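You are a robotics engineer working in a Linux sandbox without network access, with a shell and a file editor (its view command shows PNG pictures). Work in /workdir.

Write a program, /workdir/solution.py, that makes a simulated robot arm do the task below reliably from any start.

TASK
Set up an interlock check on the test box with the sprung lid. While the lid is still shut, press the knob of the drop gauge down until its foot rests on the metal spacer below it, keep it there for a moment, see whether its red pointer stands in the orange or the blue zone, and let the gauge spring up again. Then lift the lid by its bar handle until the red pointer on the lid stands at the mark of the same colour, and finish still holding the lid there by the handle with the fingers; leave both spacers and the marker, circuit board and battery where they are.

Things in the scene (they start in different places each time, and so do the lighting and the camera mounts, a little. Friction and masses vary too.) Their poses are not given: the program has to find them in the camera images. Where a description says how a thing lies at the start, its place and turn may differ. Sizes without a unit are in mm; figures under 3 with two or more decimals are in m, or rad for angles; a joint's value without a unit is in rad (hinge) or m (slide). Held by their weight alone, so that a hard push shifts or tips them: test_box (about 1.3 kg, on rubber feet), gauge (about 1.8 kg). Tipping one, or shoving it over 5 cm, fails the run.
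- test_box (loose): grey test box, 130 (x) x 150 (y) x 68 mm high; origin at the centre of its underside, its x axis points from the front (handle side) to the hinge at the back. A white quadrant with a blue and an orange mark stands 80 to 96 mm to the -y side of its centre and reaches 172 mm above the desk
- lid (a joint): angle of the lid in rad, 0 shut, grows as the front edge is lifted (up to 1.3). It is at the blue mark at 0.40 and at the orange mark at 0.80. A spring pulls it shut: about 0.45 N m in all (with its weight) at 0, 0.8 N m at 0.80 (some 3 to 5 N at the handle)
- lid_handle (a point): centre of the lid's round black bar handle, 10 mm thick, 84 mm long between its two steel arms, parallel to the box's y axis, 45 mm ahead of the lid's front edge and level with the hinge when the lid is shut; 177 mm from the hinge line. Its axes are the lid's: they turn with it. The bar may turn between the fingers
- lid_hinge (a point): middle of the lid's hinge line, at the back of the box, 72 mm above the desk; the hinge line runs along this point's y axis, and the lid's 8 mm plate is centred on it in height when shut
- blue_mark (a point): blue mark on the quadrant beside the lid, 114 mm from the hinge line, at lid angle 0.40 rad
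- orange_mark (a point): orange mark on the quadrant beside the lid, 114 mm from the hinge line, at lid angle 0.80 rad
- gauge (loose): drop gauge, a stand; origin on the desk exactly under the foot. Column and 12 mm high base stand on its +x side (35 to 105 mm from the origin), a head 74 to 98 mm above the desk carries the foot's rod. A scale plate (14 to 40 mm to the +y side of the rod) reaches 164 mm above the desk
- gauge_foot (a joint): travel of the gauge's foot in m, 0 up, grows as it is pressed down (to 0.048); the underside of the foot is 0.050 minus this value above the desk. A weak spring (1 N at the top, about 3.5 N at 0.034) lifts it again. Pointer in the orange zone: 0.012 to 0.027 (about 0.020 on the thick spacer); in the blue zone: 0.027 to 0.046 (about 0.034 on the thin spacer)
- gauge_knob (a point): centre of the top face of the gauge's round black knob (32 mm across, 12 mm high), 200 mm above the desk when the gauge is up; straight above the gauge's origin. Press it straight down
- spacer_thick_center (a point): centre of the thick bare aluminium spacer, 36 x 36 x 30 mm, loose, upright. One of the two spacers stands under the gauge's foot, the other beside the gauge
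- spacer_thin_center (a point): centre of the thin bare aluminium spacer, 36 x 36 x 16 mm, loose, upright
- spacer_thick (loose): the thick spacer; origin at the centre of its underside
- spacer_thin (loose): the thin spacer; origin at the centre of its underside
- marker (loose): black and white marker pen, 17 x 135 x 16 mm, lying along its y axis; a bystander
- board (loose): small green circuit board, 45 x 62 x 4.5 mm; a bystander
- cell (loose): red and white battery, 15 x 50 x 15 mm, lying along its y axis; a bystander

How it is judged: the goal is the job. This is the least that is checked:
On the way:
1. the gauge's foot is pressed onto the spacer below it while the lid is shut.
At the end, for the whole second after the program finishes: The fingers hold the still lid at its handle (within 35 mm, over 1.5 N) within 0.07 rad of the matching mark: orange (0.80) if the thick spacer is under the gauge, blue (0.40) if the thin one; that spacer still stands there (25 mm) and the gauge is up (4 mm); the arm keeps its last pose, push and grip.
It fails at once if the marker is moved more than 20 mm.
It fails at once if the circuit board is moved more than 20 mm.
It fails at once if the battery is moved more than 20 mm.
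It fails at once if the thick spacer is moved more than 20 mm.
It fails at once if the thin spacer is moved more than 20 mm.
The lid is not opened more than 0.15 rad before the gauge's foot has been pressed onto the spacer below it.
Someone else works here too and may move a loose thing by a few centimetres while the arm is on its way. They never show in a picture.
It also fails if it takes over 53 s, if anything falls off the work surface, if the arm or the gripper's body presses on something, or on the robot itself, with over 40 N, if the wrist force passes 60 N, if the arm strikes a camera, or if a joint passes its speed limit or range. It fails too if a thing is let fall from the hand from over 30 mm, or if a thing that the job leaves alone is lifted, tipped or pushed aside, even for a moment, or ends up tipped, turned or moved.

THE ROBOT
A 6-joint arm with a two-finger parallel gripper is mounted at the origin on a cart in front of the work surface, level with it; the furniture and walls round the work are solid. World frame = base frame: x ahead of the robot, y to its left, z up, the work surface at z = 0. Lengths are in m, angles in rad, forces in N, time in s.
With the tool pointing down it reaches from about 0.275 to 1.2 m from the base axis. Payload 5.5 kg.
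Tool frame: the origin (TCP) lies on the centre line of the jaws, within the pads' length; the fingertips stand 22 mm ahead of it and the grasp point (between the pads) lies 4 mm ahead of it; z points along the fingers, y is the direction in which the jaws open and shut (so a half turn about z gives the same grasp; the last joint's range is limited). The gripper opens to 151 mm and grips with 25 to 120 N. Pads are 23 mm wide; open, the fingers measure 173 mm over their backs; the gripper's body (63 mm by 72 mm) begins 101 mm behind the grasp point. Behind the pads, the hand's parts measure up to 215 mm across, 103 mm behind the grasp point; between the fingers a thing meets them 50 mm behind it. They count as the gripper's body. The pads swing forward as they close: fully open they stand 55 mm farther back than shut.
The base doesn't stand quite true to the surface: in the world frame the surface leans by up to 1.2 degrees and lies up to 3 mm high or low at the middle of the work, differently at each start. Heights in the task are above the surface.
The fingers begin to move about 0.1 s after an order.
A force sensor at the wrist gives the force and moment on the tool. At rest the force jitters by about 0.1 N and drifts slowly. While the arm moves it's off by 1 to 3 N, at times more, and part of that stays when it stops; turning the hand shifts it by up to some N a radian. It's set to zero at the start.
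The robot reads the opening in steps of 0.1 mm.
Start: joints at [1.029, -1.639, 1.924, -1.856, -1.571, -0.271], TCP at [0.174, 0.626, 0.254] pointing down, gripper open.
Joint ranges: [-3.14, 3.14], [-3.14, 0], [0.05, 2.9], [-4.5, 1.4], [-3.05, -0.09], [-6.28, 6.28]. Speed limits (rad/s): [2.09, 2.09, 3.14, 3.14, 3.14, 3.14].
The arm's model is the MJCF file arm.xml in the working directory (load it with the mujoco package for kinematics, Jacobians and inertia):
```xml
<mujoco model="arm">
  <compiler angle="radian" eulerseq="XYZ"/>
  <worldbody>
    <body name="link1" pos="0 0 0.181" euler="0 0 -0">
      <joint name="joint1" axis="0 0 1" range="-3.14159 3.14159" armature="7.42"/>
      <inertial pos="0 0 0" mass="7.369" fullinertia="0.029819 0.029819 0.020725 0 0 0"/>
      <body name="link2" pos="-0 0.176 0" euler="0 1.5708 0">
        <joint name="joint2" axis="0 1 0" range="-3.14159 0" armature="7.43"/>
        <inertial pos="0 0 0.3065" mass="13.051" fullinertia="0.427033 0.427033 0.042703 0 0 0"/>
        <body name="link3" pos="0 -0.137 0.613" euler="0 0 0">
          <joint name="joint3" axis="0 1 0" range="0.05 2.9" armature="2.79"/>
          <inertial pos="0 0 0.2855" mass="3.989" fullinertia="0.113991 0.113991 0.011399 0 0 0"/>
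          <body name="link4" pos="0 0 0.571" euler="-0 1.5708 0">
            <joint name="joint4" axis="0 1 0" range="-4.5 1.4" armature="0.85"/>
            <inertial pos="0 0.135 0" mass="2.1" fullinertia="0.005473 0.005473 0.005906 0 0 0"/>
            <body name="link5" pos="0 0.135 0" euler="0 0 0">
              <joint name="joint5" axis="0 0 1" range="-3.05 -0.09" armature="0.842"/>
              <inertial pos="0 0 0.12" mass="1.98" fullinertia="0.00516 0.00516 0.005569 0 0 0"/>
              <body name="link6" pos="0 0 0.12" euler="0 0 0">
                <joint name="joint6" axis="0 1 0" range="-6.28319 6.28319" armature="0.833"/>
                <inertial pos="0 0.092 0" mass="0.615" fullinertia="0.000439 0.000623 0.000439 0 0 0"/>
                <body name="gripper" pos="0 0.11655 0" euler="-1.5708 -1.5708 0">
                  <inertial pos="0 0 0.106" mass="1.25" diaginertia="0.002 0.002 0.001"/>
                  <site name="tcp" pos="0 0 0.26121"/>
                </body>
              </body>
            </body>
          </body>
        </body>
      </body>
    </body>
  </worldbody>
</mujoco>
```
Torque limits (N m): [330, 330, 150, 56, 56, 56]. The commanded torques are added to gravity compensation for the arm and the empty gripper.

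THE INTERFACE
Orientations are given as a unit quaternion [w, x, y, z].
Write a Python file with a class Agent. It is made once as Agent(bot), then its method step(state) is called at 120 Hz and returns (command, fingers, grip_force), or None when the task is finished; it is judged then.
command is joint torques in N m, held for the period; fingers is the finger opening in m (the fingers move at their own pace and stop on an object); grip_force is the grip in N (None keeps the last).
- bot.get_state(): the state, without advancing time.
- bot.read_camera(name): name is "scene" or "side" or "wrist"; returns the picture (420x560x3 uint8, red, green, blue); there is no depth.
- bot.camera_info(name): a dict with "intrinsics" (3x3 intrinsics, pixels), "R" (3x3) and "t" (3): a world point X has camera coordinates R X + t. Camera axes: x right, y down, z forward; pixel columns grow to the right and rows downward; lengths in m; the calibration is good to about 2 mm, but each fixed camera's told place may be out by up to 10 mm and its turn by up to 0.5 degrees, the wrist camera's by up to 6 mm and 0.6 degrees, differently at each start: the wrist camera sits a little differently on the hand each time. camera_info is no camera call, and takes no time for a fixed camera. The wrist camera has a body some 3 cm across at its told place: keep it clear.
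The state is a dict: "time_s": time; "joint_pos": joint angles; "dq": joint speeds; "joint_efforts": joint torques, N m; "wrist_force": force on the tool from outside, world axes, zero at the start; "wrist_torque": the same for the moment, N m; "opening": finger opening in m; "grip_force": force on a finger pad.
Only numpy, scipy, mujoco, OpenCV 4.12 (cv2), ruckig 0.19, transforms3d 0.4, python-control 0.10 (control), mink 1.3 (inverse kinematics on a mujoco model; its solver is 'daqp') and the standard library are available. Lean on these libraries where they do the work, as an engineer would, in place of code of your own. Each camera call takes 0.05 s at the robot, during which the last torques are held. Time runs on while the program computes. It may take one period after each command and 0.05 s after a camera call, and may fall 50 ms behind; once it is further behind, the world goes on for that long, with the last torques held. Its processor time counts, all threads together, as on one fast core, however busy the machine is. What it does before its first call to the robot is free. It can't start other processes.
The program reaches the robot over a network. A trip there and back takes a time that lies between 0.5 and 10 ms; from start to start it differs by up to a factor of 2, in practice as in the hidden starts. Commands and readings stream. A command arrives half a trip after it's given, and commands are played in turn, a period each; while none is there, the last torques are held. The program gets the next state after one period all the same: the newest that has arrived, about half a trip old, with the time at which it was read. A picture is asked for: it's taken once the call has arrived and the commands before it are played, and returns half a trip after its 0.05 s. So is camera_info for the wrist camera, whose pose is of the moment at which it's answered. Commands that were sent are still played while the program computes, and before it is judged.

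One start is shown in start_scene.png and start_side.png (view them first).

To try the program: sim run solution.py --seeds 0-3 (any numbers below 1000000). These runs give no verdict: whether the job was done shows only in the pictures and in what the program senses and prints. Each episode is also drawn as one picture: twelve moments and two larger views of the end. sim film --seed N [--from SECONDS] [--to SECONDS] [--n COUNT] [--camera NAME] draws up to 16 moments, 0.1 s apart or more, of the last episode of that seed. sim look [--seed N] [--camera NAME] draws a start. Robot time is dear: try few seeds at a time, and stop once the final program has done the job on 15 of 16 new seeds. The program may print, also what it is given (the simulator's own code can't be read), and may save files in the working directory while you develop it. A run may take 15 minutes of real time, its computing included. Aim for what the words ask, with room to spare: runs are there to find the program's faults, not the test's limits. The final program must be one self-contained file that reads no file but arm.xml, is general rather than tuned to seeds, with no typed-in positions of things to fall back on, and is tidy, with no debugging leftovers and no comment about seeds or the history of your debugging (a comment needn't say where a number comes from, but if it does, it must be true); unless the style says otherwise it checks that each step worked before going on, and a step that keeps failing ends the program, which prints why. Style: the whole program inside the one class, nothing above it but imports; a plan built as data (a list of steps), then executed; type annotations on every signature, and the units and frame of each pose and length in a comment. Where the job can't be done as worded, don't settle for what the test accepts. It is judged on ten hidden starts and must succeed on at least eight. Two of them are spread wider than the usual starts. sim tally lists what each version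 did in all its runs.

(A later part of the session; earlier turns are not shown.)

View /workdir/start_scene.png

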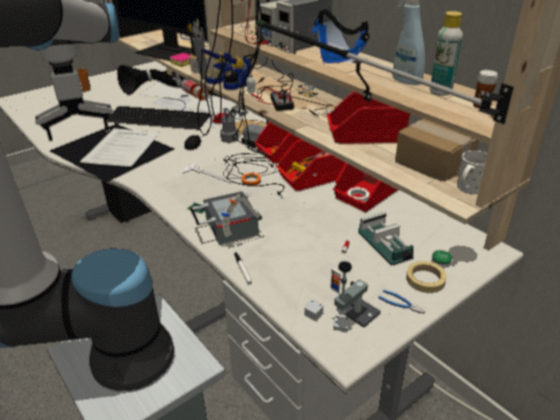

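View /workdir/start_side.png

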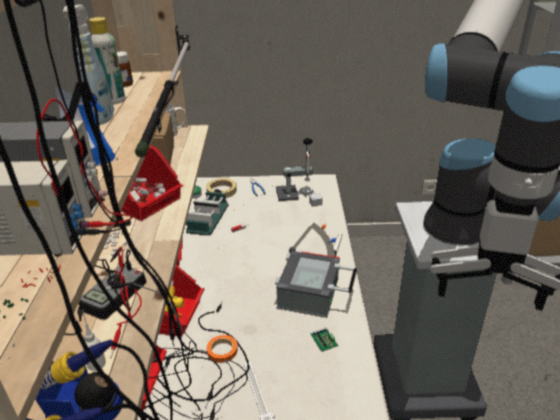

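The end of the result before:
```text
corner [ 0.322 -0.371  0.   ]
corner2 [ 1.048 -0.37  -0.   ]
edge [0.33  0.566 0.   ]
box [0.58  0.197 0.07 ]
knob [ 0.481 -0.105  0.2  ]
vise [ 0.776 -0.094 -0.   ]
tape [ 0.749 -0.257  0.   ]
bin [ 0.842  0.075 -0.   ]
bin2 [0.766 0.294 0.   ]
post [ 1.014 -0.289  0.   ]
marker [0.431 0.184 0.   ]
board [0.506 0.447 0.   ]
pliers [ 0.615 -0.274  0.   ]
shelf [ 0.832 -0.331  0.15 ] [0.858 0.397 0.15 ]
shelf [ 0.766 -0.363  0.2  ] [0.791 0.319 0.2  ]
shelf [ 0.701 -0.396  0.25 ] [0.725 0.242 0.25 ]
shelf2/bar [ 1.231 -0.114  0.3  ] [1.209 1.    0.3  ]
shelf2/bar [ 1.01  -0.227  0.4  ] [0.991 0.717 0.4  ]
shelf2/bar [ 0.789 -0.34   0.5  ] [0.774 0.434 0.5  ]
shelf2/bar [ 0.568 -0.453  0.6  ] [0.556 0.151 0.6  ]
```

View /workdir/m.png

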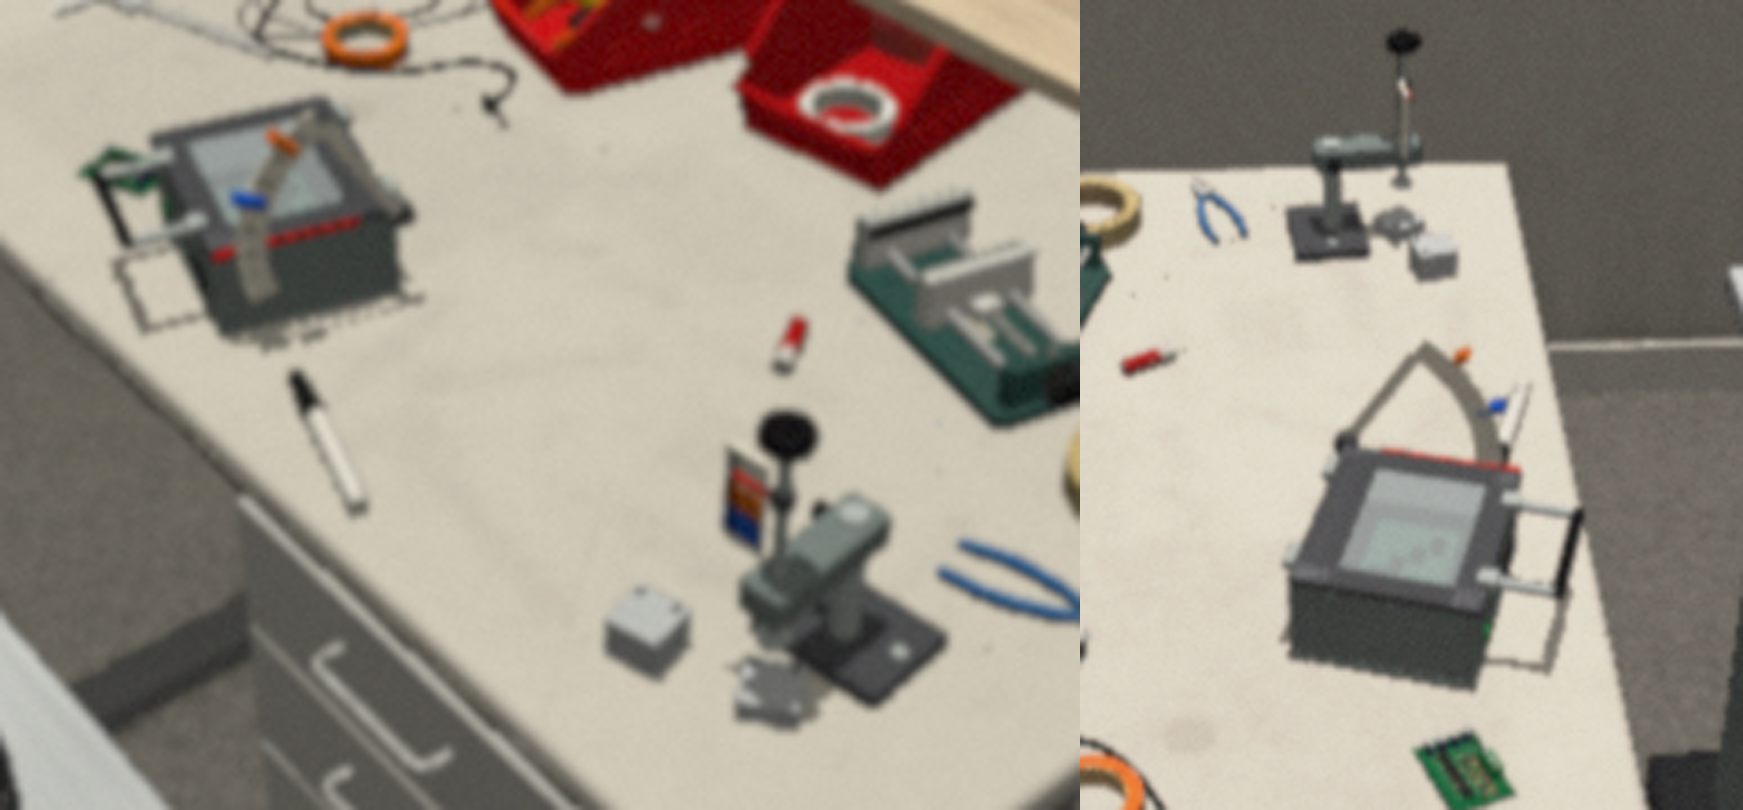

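```bash
cd /workdir; mkdir -p data; cat > dev/collect.py <<'E'
import numpy as np, mujoco, cv2, mink, ruckig, pickle, time
from scipy.spatial.transform import Rotation as Rot
class Agent:
    DT=1/120
    def __init__(s,bot):
        s.bot=bot
        s.m=mujoco.MjModel.from_xml_path('arm.xml');s.d=mujoco.MjData(s.m)
        s.cfg=mink.Configuration(s.m);s.task=mink.FrameTask('tcp','site',1.,1.)
        s.st=bot.get_state();s.q=np.array(s.st['joint_pos']);s.v=np.zeros(6);s.a=np.zeros(6);s.I=np.zeros(6)
        s.f=0.15;s.log=[];s.shots=[];s.g=s.run()
    def ik(s,p,R):
        s.cfg.update(s.q);s.task.set_target(mink.SE3.from_rotation_and_translation(mink.SO3.from_matrix(R),np.array(p)))
        for i in range(60):
            v=mink.solve_ik(s.cfg,[s.task],1.,'daqp',1e-6);n=np.abs(v).max()
            s.cfg.integrate_inplace(v*min(1,.4/max(n,1e-9)),1.)
            if n<1e-6:break
        return s.cfg.q.copy()
    def R(s,yaw,tilt=0):
        return (Rot.from_euler('z',yaw)*Rot.from_euler('y',np.pi+tilt)).as_matrix()
    def move(s,q):
        i=ruckig.InputParameter(6);i.current_position=s.q;i.target_position=q
        i.max_velocity=[1,1,1.2,1.5,1.5,2];i.max_acceleration=[2,2,2.5,4,4,5];i.max_jerk=[10,10,12,20,20,25]
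        tr=ruckig.Trajectory(6);ruckig.Ruckig(6).calculate(i,tr);t0=s.st['time_s']
        while True:
            t=s.st['time_s']-t0
            s.q,s.v,s.a=map(np.array,tr.at_time(min(t,tr.duration)))
            yield
            if t>tr.duration+.4:break
    def shot(s,cams=('wrist',)):
        for c in cams:
            s.shots.append(dict(cam=c,img=s.bot.read_camera(c),info=s.bot.camera_info(c),q=s.st['joint_pos'],op=s.st['opening']))
    def run(s):
        s.shot(('scene','side'));yield
        yield from s.move(s.ik([.45,.2,.38],s.R(-np.pi/2)));s.shot()
        yield from s.move(s.ik([.46,.05,.42],s.R(0)));s.shot()
        s.f=0
        yield from s.move(s.ik([.46,-.17,.30],s.R(0)));s.shot()
        yield from s.move(s.ik([.47,-.17,.28],s.R(0,-.3)));s.shot();s.f=.05
        yield from s.move(s.ik([.48,.2,.26],s.R(np.pi/2)));s.shot(('wrist','scene'))
        pickle.dump((s.shots,s.log),open('data/c_%d.pkl'%(time.time()*10%1e7),'wb'))
    def step(s,st):
        s.st=st
        try:next(s.g)
        except StopIteration:return None
        q=np.array(st['joint_pos']);dq=np.array(st['dq']);d=s.d
        d.qpos[:]=q;d.qvel[:]=0;mujoco.mj_forward(s.m,d);g=d.qfrc_bias.copy()
        d.qvel[:]=s.v;mujoco.mj_forward(s.m,d);c=d.qfrc_bias-g
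        e=s.q-q;s.I+=e*s.DT
        acc=s.a+256*e+28*(s.v-dq)+800*s.I;tau=np.zeros(6);mujoco.mj_mulM(s.m,d,tau,acc);tau+=c
        ff=np.zeros(6);mujoco.mj_mulM(s.m,d,ff,s.a)
        s.log.append(np.r_[st['time_s'],q,dq,s.q,s.v,tau,ff+c,st['wrist_force'],st['opening']])
        return tau,s.f,30.
E
python - <<'E'
import sys;sys.path.insert(0,'dev')
import numpy as np,collect
class B:
    def get_state(s):return dict(joint_pos=[1.029, -1.639, 1.924, -1.856, -1.571, -0.271])
s=collect.Agent(B())
for p,R in [([.45,.2,.38],s.R(-np.pi/2)),([.46,.05,.42],s.R(0)),([.46,-.17,.30],s.R(0)),([.47,-.17,.28],s.R(0,-.3)),([.48,.2,.26],s.R(np.pi/2))]:
    s.q=s.ik(p,R);print(s.q.round(2),R[:,0].round(2),R[:,2].round(2))
E
```

```text
[ 0.06 -1.96  1.94 -1.56 -1.57 -1.51] [-0.  1. -0.] [ 0. -0. -1.]
[-0.28 -2.01  1.9  -1.46 -1.57 -3.42] [-1.  0. -0.] [ 0.  0. -1.]
[-0.72 -1.95  2.08 -1.7  -1.57 -3.86] [-1.  0. -0.] [ 0.  0. -1.]
[-0.9  -2.13  2.28 -1.9  -1.34 -4.02] [-0.96  0.   -0.3 ] [ 0.3   0.   -0.96]
[ 0.05 -1.88  2.1  -1.8  -1.57 -4.66] [-0. -1. -0.] [ 0.  0. -1.]
```

```bash
cd /workdir; sim run dev/collect.py --seeds 0-1; ls data pics; python - <<'E'
import pickle,glob,cv2,numpy as np
rows=[]
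for f in sorted(glob.glob('data/c_*.pkl')):
    sh,log=pickle.load(open(f,'rb'))
    im=[s['img'][...,::-1] for s in sh[2:]]
    rows+=[np.hstack(im[:3]),np.hstack(im[3:6])]
cv2.imwrite('m.png',np.vstack(rows))
E
```

View /workdir/m.png

```text
seed 0: ran (10.46 s)
  peaks (forces smoothed over 0.04 s; joint_speed as a share of its limit): {'wrist_N': 2.51, 'joint_speed': 0.64}
seed 1: ran (10.46 s)
  peaks (forces smoothed over 0.04 s; joint_speed as a share of its limit): {'wrist_N': 2.4, 'joint_speed': 0.64}
seed 0 drawn, picture: /workdir/pics/film_3_0.png
seed 1 drawn, picture: /workdir/pics/film_3_1.png
2 run
data:
c_2165957.pkl
c_2165963.pkl

pics:
film_3_0.png
film_3_1.png
look_1.png
look_2.png
look_3.png
look_4.png
look_5.png
look_6.png
look_7.png
```

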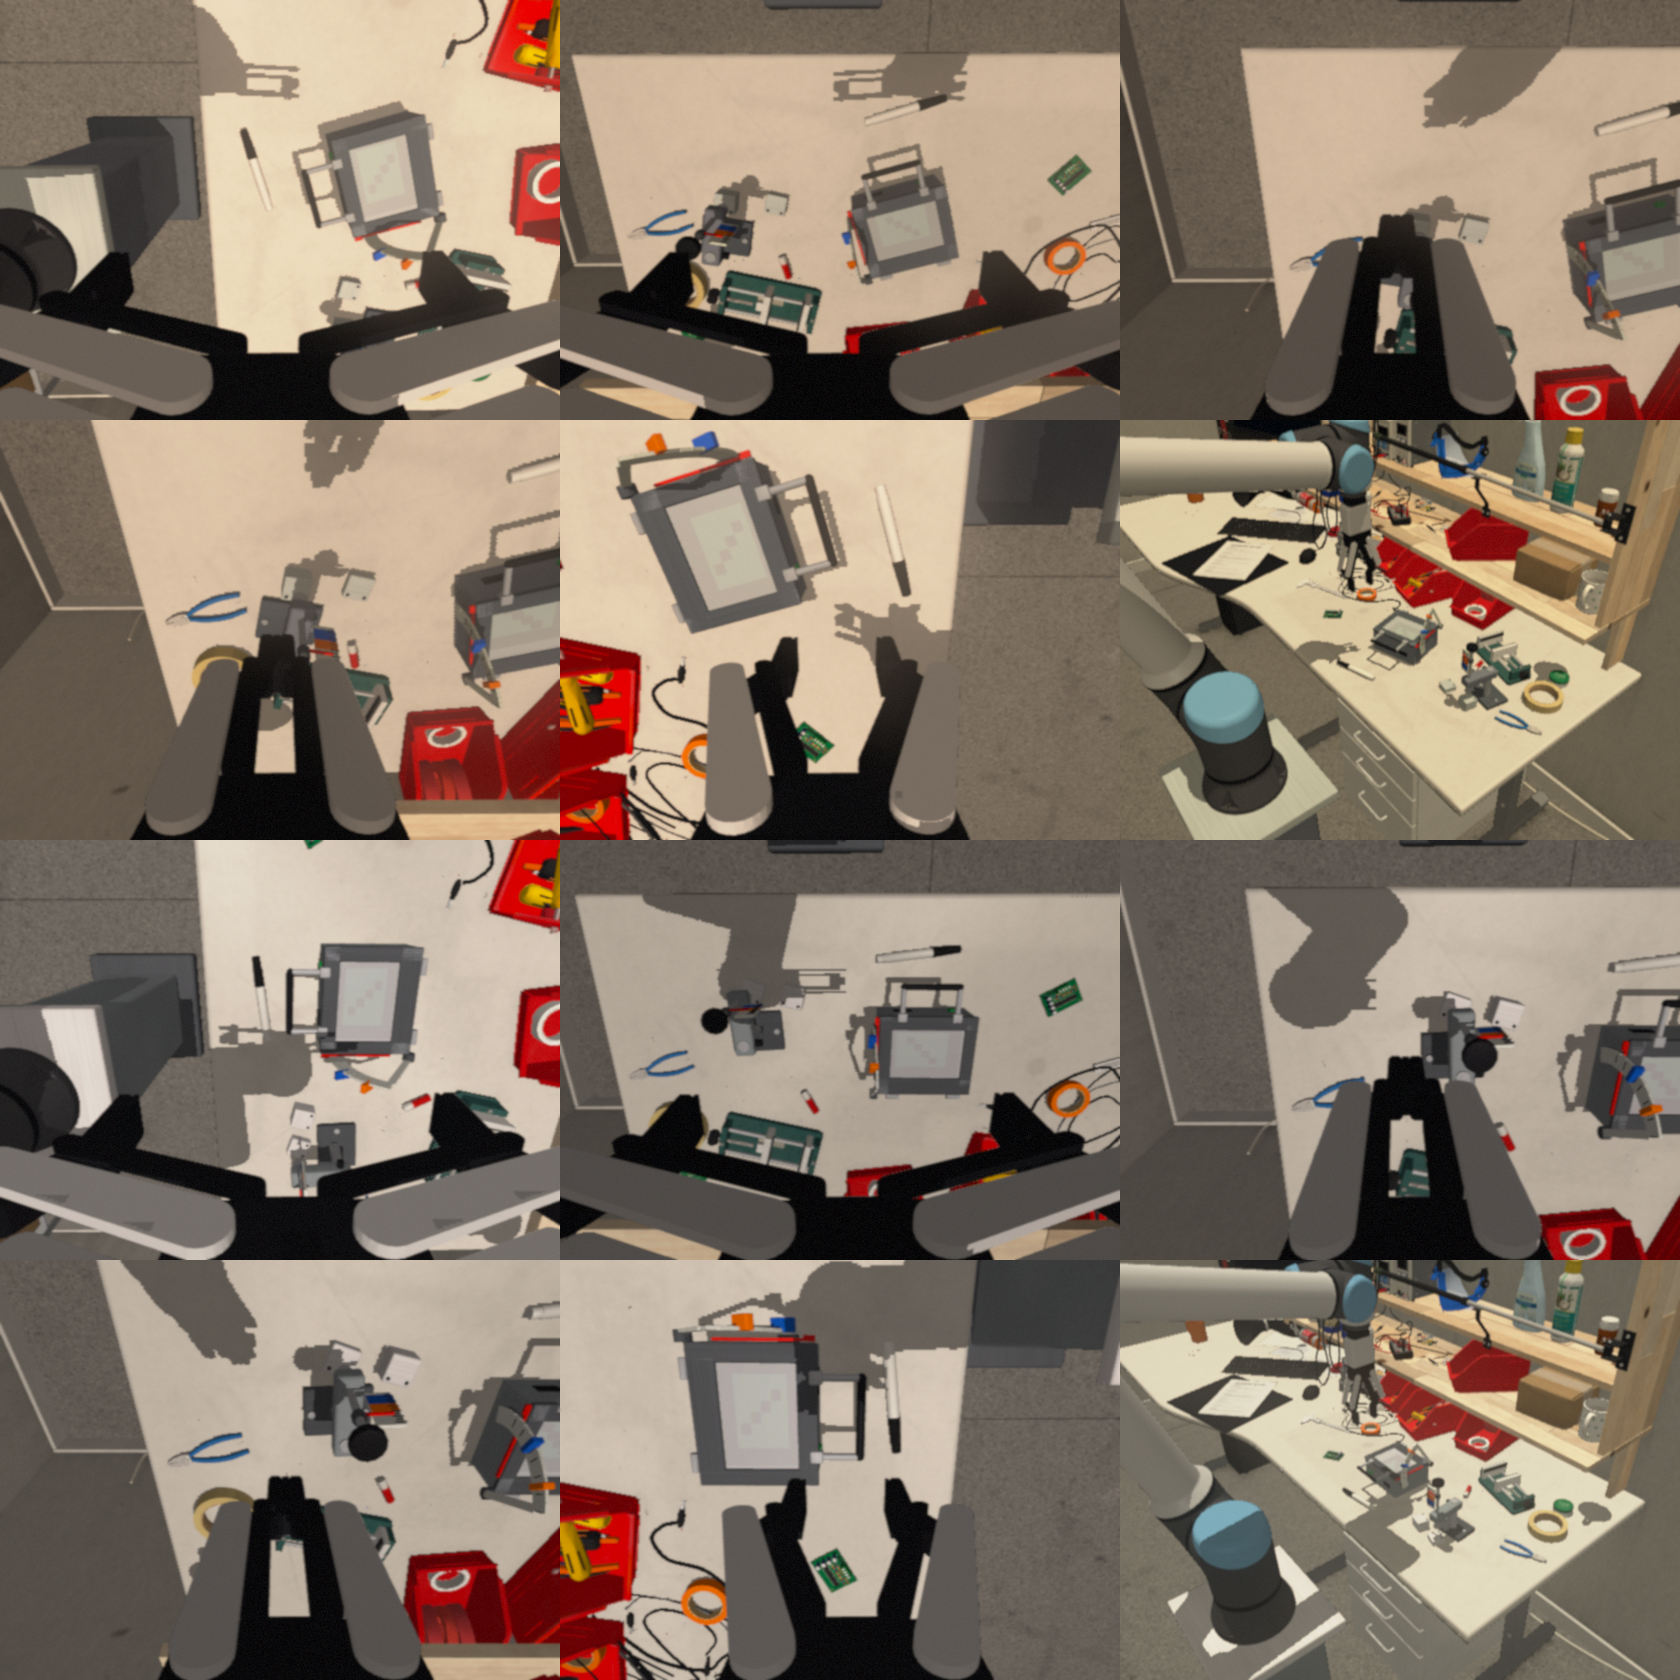

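```bash
cd /workdir; python - <<'E'
import pickle,glob,cv2,numpy as np
np.set_printoptions(precision=3,suppress=True,linewidth=150)
F=sorted(glob.glob('data/c_*.pkl'));S=[pickle.load(open(f,'rb')) for f in F]
def cr(k,i,x,y,w,h,z): return cv2.resize(S[k][0][i]['img'][y:y+h,x:x+w,::-1],None,fx=z,fy=z,interpolation=cv2.INTER_CUBIC)
cv2.imwrite('m.png',np.vstack([np.hstack([cr(0,6,40,0,280,220,3),cr(1,6,80,30,280,220,3)]),np.hstack([cr(1,5,290,70,140,140,6),cr(0,3,80,150,140,140,6)])]))
import matplotlib;matplotlib.use('Agg');import matplotlib.pyplot as plt
E
python - <<'E'
import pickle,glob,cv2,numpy as np
np.set_printoptions(precision=3,suppress=True,linewidth=150)
for f in sorted(glob.glob('/workdir/data/c_*.pkl')):
    L=np.array(pickle.load(open(f,'rb'))[1]);t=L[:,0];q,dq,qr,vr,tau,ff=[L[:,1+6*i:7+6*i] for i in range(6)]
    print('dt',np.unique(np.diff(t).round(4),return_counts=True));print('maxerr mrad',np.abs(q-qr).max(0)*1e3)
    for j in range(6):
        k=np.abs(dq[:,j])>.05
        if k.sum()>10:
            A=np.c_[np.sign(dq[k,j]),dq[k,j],ff[k,j]];x=np.linalg.lstsq(A,tau[k,j],rcond=None)[0];print(j,x,np.std(A@x-tau[k,j]))
    for i in np.where(np.diff(t)>.03)[0]: print(t[i],(q-qr)[i]*1e3,tau[i],L[i,37:40])
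E
```

View /workdir/m.png

```text
dt (array([0.008, 0.008, 0.058, 0.067, 0.067, 0.108]), array([695, 347,   2,   1,   1,   1]))
maxerr mrad [0.812 0.987 1.008 1.735 1.781 2.065]
0 [0.174 4.594 0.996] 0.3872494580188058
1 [0.156 3.448 1.007] 0.4767447664404739
2 [0.169 0.7   1.025] 0.2728706003177627
3 [0.021 0.445 1.04 ] 0.06526094127990036
4 [0.066 0.274 1.046] 0.08290051405948179
5 [0.044 0.499 0.998] 0.12282419263002133
0.0 [0. 0. 0. 0. 0. 0.] [ 0.075 -0.041  0.164  0.014 -0.033 -0.024] [0. 0. 0.]
2.1917 [-0.24  -0.121  0.034  0.166  0.043 -0.49 ] [-0.079 -0.233  0.01  -0.017 -0.041 -0.006] [0.416 0.59  0.123]
4.1583 [-0.148 -0.035 -0.016  0.066  0.017 -0.633] [ 0.197 -0.447 -0.026 -0.007  0.004 -0.004] [-0.048  3.716 -0.118]
5.7333 [-0.239 -0.002  0.082 -0.201  0.022 -0.343] [-0.172 -0.343 -0.108 -0.002 -0.004 -0.011] [0.046 3.712 0.137]
6.9833 [-0.196 -0.15   0.199 -0.269  0.296 -0.183] [ 0.356 -0.274  0.306  0.014 -0.023 -0.016] [-0.363  3.557  0.189]
dt (array([0.008, 0.008, 0.058, 0.067, 0.117]), array([693, 349,   2,   2,   1]))
maxerr mrad [1.041 1.01  1.254 1.818 1.846 2.131]
0 [0.187 4.574 0.996] 0.39839400181676143
1 [0.139 3.549 1.009] 0.4885939154191793
2 [0.199 0.596 1.034] 0.3365212960545532
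3 [0.019 0.453 1.035] 0.06355994274619918
4 [0.059 0.306 1.041] 0.08070405172683415
5 [0.044 0.5   1.   ] 0.12422669578597453
0.0 [0. 0. 0. 0. 0. 0.] [-0.176  0.226  0.227  0.031  0.023  0.001] [0. 0. 0.]
2.2 [-0.26  -0.089  0.019  0.167  0.    -0.483] [-0.394  0.315  0.133 -0.012 -0.027  0.003] [-1.048  0.223 -0.327]
4.1667 [-0.141  0.005  0.003  0.076  0.03  -0.67 ] [ 0.068  0.087  0.127  0.008 -0.002  0.002] [-4.096 -3.491 -0.206]
5.7417 [-0.23  -0.002  0.096 -0.184  0.024 -0.302] [-0.064  0.309 -0.126 -0.002 -0.007 -0.016] [-3.686 -3.379  0.07 ]
6.9917 [-0.195 -0.154  0.192 -0.262  0.264 -0.196] [ 0.128  0.132  0.039  0.002  0.027 -0.01 ] [-3.536 -3.302 -0.845]
```

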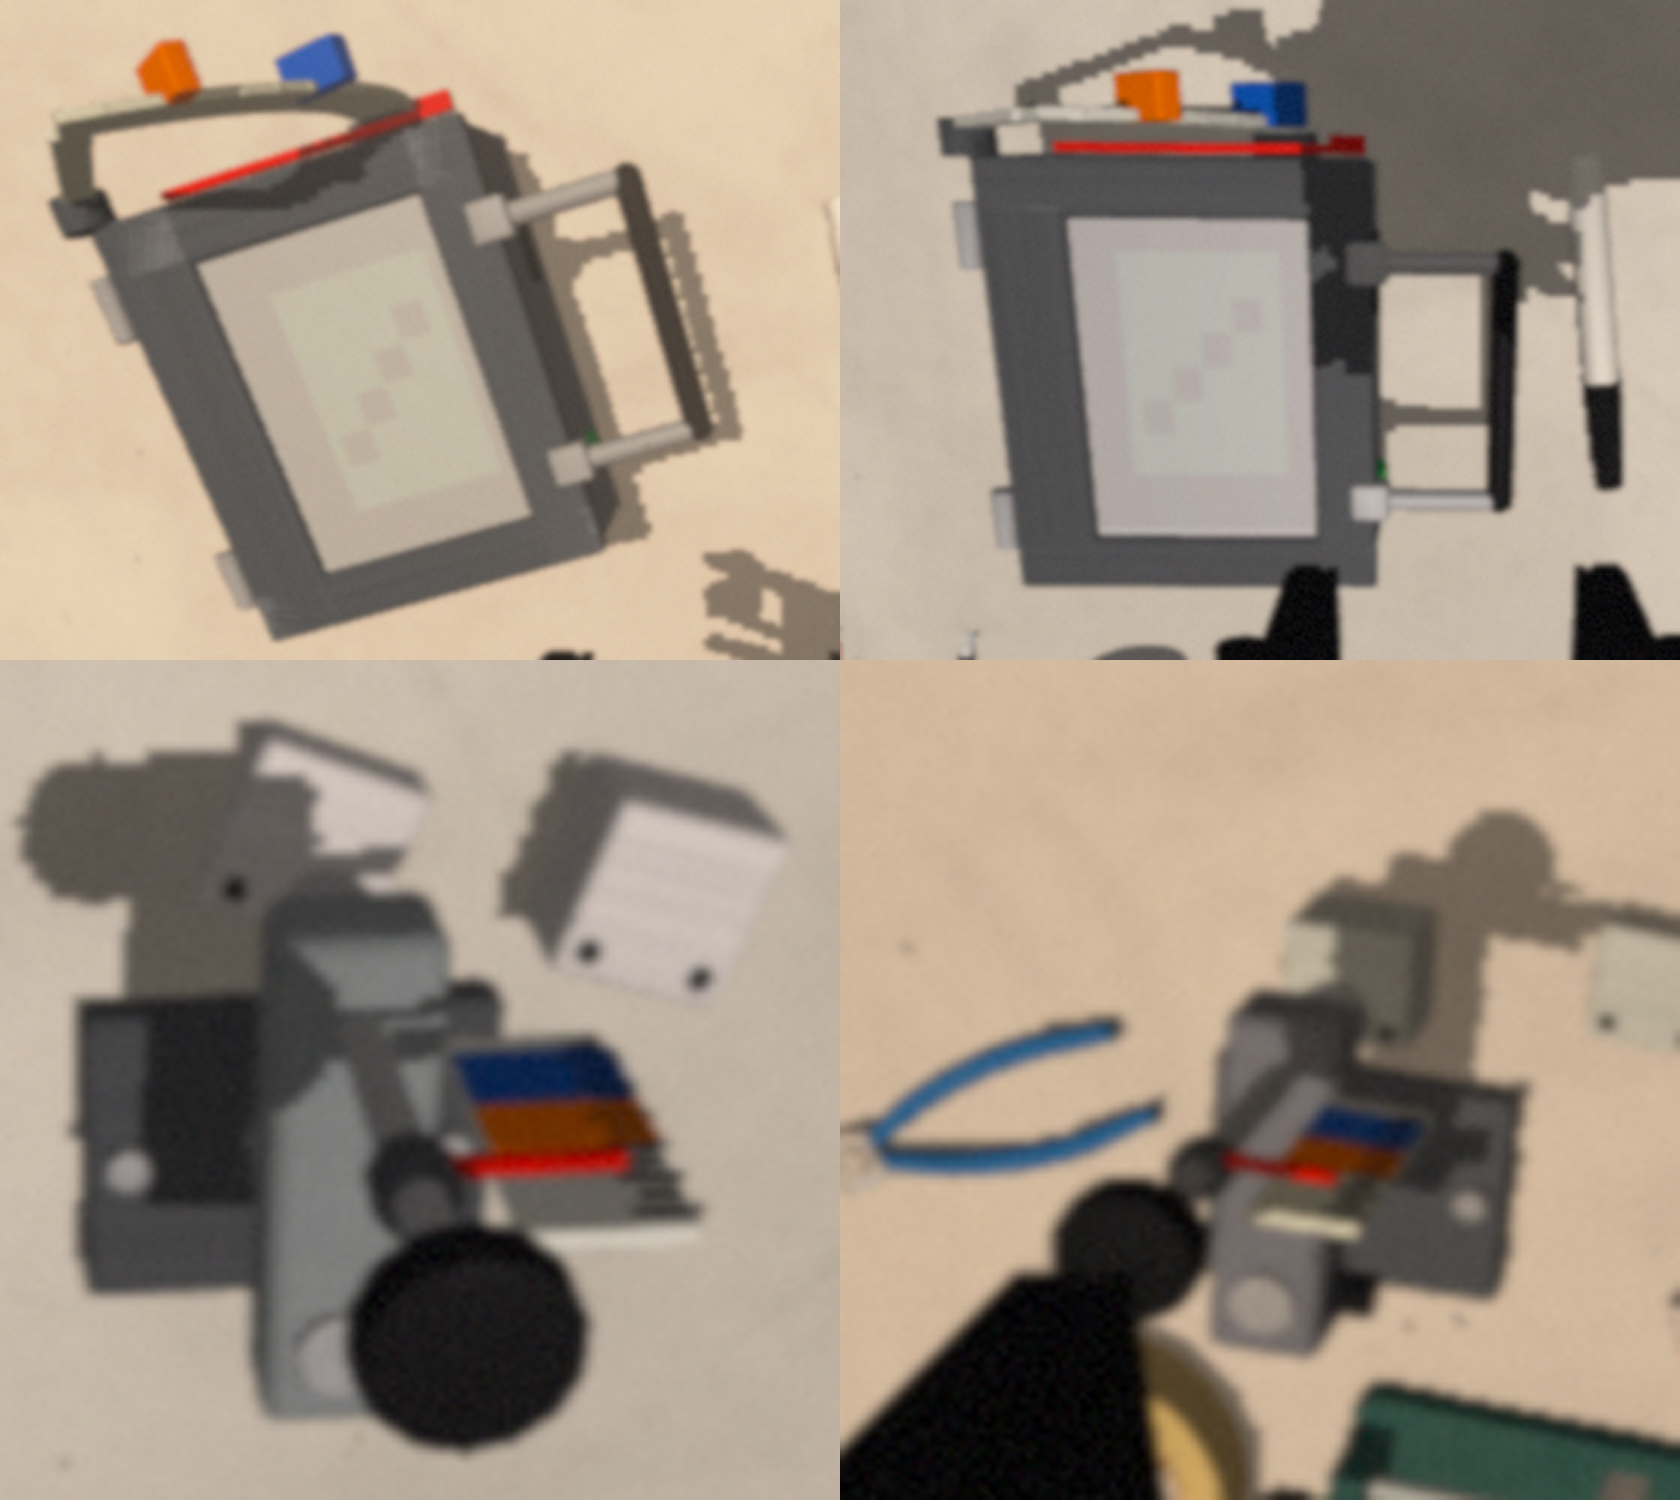

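```bash
cd /workdir; cat > dev/util.py <<'E'
import pickle,glob,cv2,numpy as np,mujoco
from scipy.spatial.transform import Rotation as Rot
from scipy.optimize import least_squares
from scipy.ndimage import map_coordinates
np.set_printoptions(precision=4,suppress=True,linewidth=150)
m=mujoco.MjModel.from_xml_path('/workdir/arm.xml');d=mujoco.MjData(m)
def fk(q):
    d.qpos[:]=q;mujoco.mj_forward(m,d);return d.site_xpos[0].copy(),d.site_xmat[0].reshape(3,3).copy()
def cam(s,c=np.zeros(6)):
    K,R,t=[np.array(s['info'][k]) for k in('intrinsics','R','t')];o=-R.T@t
    return K,Rot.from_rotvec(c[3:]).as_matrix()@R,o+R.T@c[:3]
def proj(C,X):
    K,R,o=C;x=(np.array(X)-o)@R.T@K.T;return x[...,:2]/x[...,2:]
def bp(C,u,v,z):
    K,R,o=C;r=R.T@np.linalg.solve(K,[u,v,1]);return o+r*(z-o[2])/r[2]
E
cat > dev/ba.py <<'E'
from util import *
S=[pickle.load(open(f,'rb'))[0] for f in sorted(glob.glob('/workdir/data/c_*.pkl'))]
for s in S[0][2:7]+S[1][2:4]:
    K,R,o=cam(s);p,Rt=fk(s['q']);print(Rt.T@(o-p),(Rt.T@R.T)[:,2],K[0,0],K[:2,2],s['op'])
# window corners: front -y, back -y, back +y, front +y
P=[[(420,195),(198,262),(326,572),(530,513)],[(1310-840,220),(1068-840,218),(1099-840,535),(1316-840,535)]];off=[(40,0),(80,30)]
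for k in range(2):
    C=cam(S[k][6]);W=np.array([bp(C,u/3+off[k][0]-.33,v/3+off[k][1]-.33,.076) for u,v in P[k]]);c=W.mean(0);ex=(W[1]+W[2]-W[0]-W[3])/2
    yaw=np.arctan2(ex[1],ex[0]);print(c,yaw,np.linalg.norm(ex),np.linalg.norm(W[2]+W[3]-W[0]-W[1])/2)
    def edges(w):
        t=np.linspace(-.85,.85,25);o=np.ones(25);hx,hy=w
        X=np.vstack([np.c_[s*hx*o,t*hy,0*o] for s in(-1,1)]+[np.c_[t*hx,s*hy*o,0*o] for s in(-1,1)])
        T=np.vstack([np.c_[0*o,-s*o,0*o] for s in(-1,1)]+[np.c_[s*o,0*o,0*o] for s in(-1,1)]);return X,T
    def world(x,X): return Rot.from_euler('xyz',x[3:6]).apply(X)+x[:3]
    x=np.r_[c,0,0,yaw,np.zeros(6),.04,.055];V=[2,3,6]
    for rng in(8,5,3,2):
        obs=[]
        for i in V:
            C=cam(S[k][i],x[6:12]);X,T=edges(x[12:]);u=proj(C,world(x,X));t=proj(C,world(x,X+T*1e-3))-u;n=np.c_[-t[:,1],t[:,0]];n/=np.linalg.norm(n,axis=1)[:,None]
            n*=np.sign(((u.mean(0)-u)*n).sum(1))[:,None]
            ss=np.arange(-rng,rng+.01,.1);pts=u[:,None]+ss[None,:,None]*n[:,None];g=cv2.GaussianBlur(S[k][i]['img'].mean(2),(0,0),.8)
            pr=np.gradient(map_coordinates(g,[pts[...,1],pts[...,0]],order=3),axis=1);obs.append((u+ss[pr.argmax(1)][:,None]*n,n))
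        def res(x):
            X,_=edges(x[12:]);return np.concatenate([((proj(cam(S[k][i],x[6:12]),world(x,X))-o)*n).sum(1) for i,(o,n) in zip(V,obs)]+[x[6:9]/.01,x[9:12]/.01])
        r=least_squares(res,x,loss='soft_l1',f_scale=.3,x_scale=.01);x=r.x
    print('BA',x,np.median(np.abs(r.fun)));print(np.sqrt(np.diag(np.linalg.inv(r.jac.T@r.jac)))*.3)
    np.save(f'/workdir/data/ba{k}.npy',x)
    out=[]
    for z in(0,-.004):
        gx,gy=np.meshgrid(np.arange(-140,100,.25)*1e-3,np.arange(-110,90,.25)*1e-3);u=proj(cam(S[k][6],x[6:12]),world(x,np.c_[gx.ravel(),gy.ravel(),0*gx.ravel()+z])).reshape(*gx.shape,2).astype('f4')
        im=cv2.remap(S[k][6]['img'][...,::-1].copy(),u[...,0],u[...,1],cv2.INTER_CUBIC)
    for a in range(0,960,80):cv2.line(im,(a,0),(a,12),(0,0,0));cv2.putText(im,str(a//4-140),(a,25),0,.4,(0,0,0))
    for a in range(40,800,80):cv2.line(im,(0,a),(12,a),(0,0,0));cv2.putText(im,str(a//4-110),(14,a),0,.4,(0,0,0))
    cv2.imwrite(f'/workdir/r{k}.png',im)
tips=[]
for k in range(2):
    g=np.maximum(S[k][2]['img'],S[k][3]['img'])
    tips.append(np.hstack([cv2.resize(a[...,::-1],None,fx=8,fy=8,interpolation=cv2.INTER_NEAREST) for a in(g[240:300,80:160],g[240:300,405:485],S[k][4]['img'][200:260,240:320])]))
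cv2.imwrite('/workdir/m.png',np.vstack([np.hstack([cv2.imread(f'/workdir/r{k}.png') for k in range(2)])]+tips))
E
cd dev; python ba.py
```

View /workdir/m.png

```text
[ 0.0927 -0.     -0.201 ] [-0.3384  0.0014  0.941 ] 365.8631085061891 [281.8213 209.4998] 0.149951
[ 0.0927 -0.     -0.201 ] [-0.3384  0.0013  0.941 ] 365.8631085061891 [281.8213 209.4998] 0.149951
[ 0.0927 -0.     -0.201 ] [-0.3383  0.0014  0.941 ] 365.8631085061891 [281.8213 209.4998] -0.0
[ 0.0927 -0.     -0.2011] [-0.3383  0.0014  0.941 ] 365.8631085061891 [281.8213 209.4998] 0.0
[ 0.0927 -0.     -0.201 ] [-0.3384  0.0013  0.941 ] 365.8631085061891 [281.8213 209.4998] 0.049946
[ 0.0927 -0.0001 -0.2011] [-0.3384  0.0015  0.941 ] 365.8631085061891 [281.8213 209.4998] 0.149951
[ 0.0927 -0.     -0.201 ] [-0.3384  0.0013  0.941 ] 365.8631085061891 [281.8213 209.4998] 0.149951
[0.6026 0.159  0.076 ] 0.27537603995700705 0.0787948379081936 0.11082705156173187
BA [ 0.6003  0.1574  0.0733  0.0064  0.0112  0.2769  0.003  -0.0021 -0.0006  0.0002 -0.0007 -0.001   0.04    0.056 ] 0.008979844219302122
[0.0001 0.0002 0.0032 0.003  0.0062 0.0023 0.0005 0.0012 0.003  0.0015 0.0009 0.0021 0.0001 0.0001]
[0.5673 0.1875 0.076 ] -0.00390234198174521 0.08112504654056925 0.11309842932665484
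BA [ 0.5679  0.1839  0.0785  0.0079  0.0089 -0.0094 -0.003  -0.003  -0.0008  0.0007 -0.0049 -0.002   0.0403  0.0562] 0.0980926317017198
[0.0001 0.0001 0.0033 0.0029 0.0069 0.0024 0.0005 0.0013 0.0031 0.0018 0.001  0.0023 0.0001 0.0001]
```

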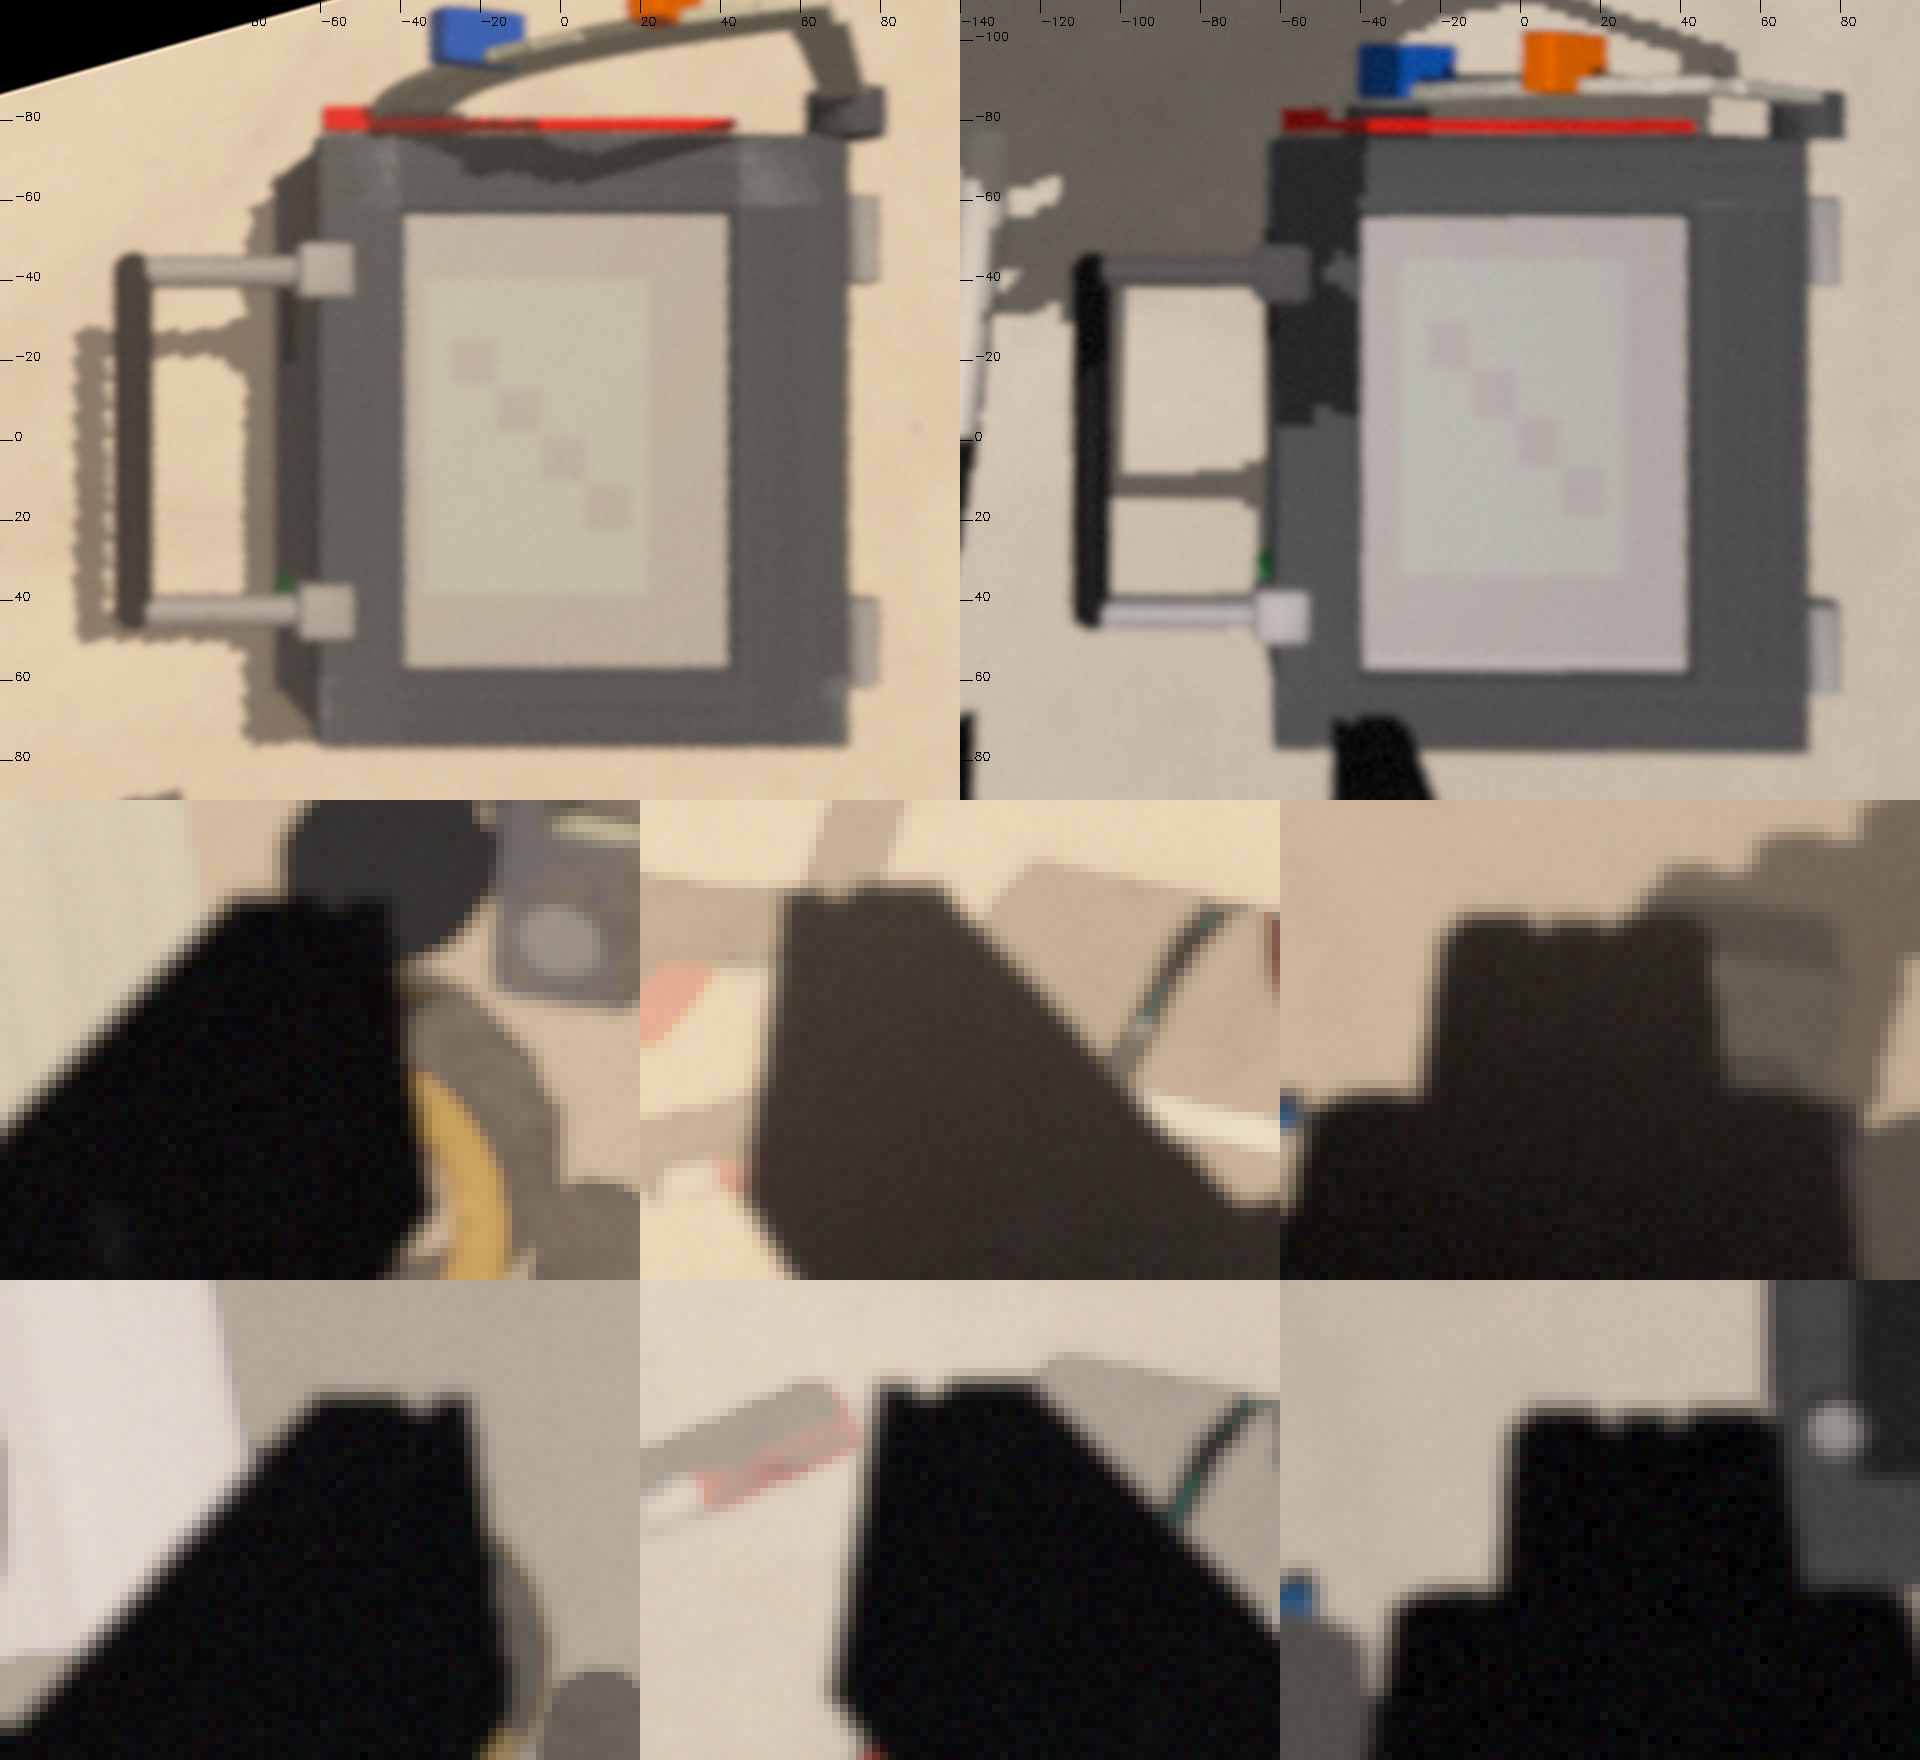

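```bash
cd /workdir; for s in $(seq 6 29); do sim look --seed $s; done | awk '{print $2}' > looks.txt; python -c "
import cv2,numpy as np
im=[cv2.resize(cv2.imread(f.strip())[140:380,160:480],None,fx=1.25,fy=1.25) for f in open('looks.txt')]
cv2.imwrite('m.png',np.vstack([np.hstack(im[i:i+4]) for i in range(0,24,4)]))
"
```

View /workdir/m.png

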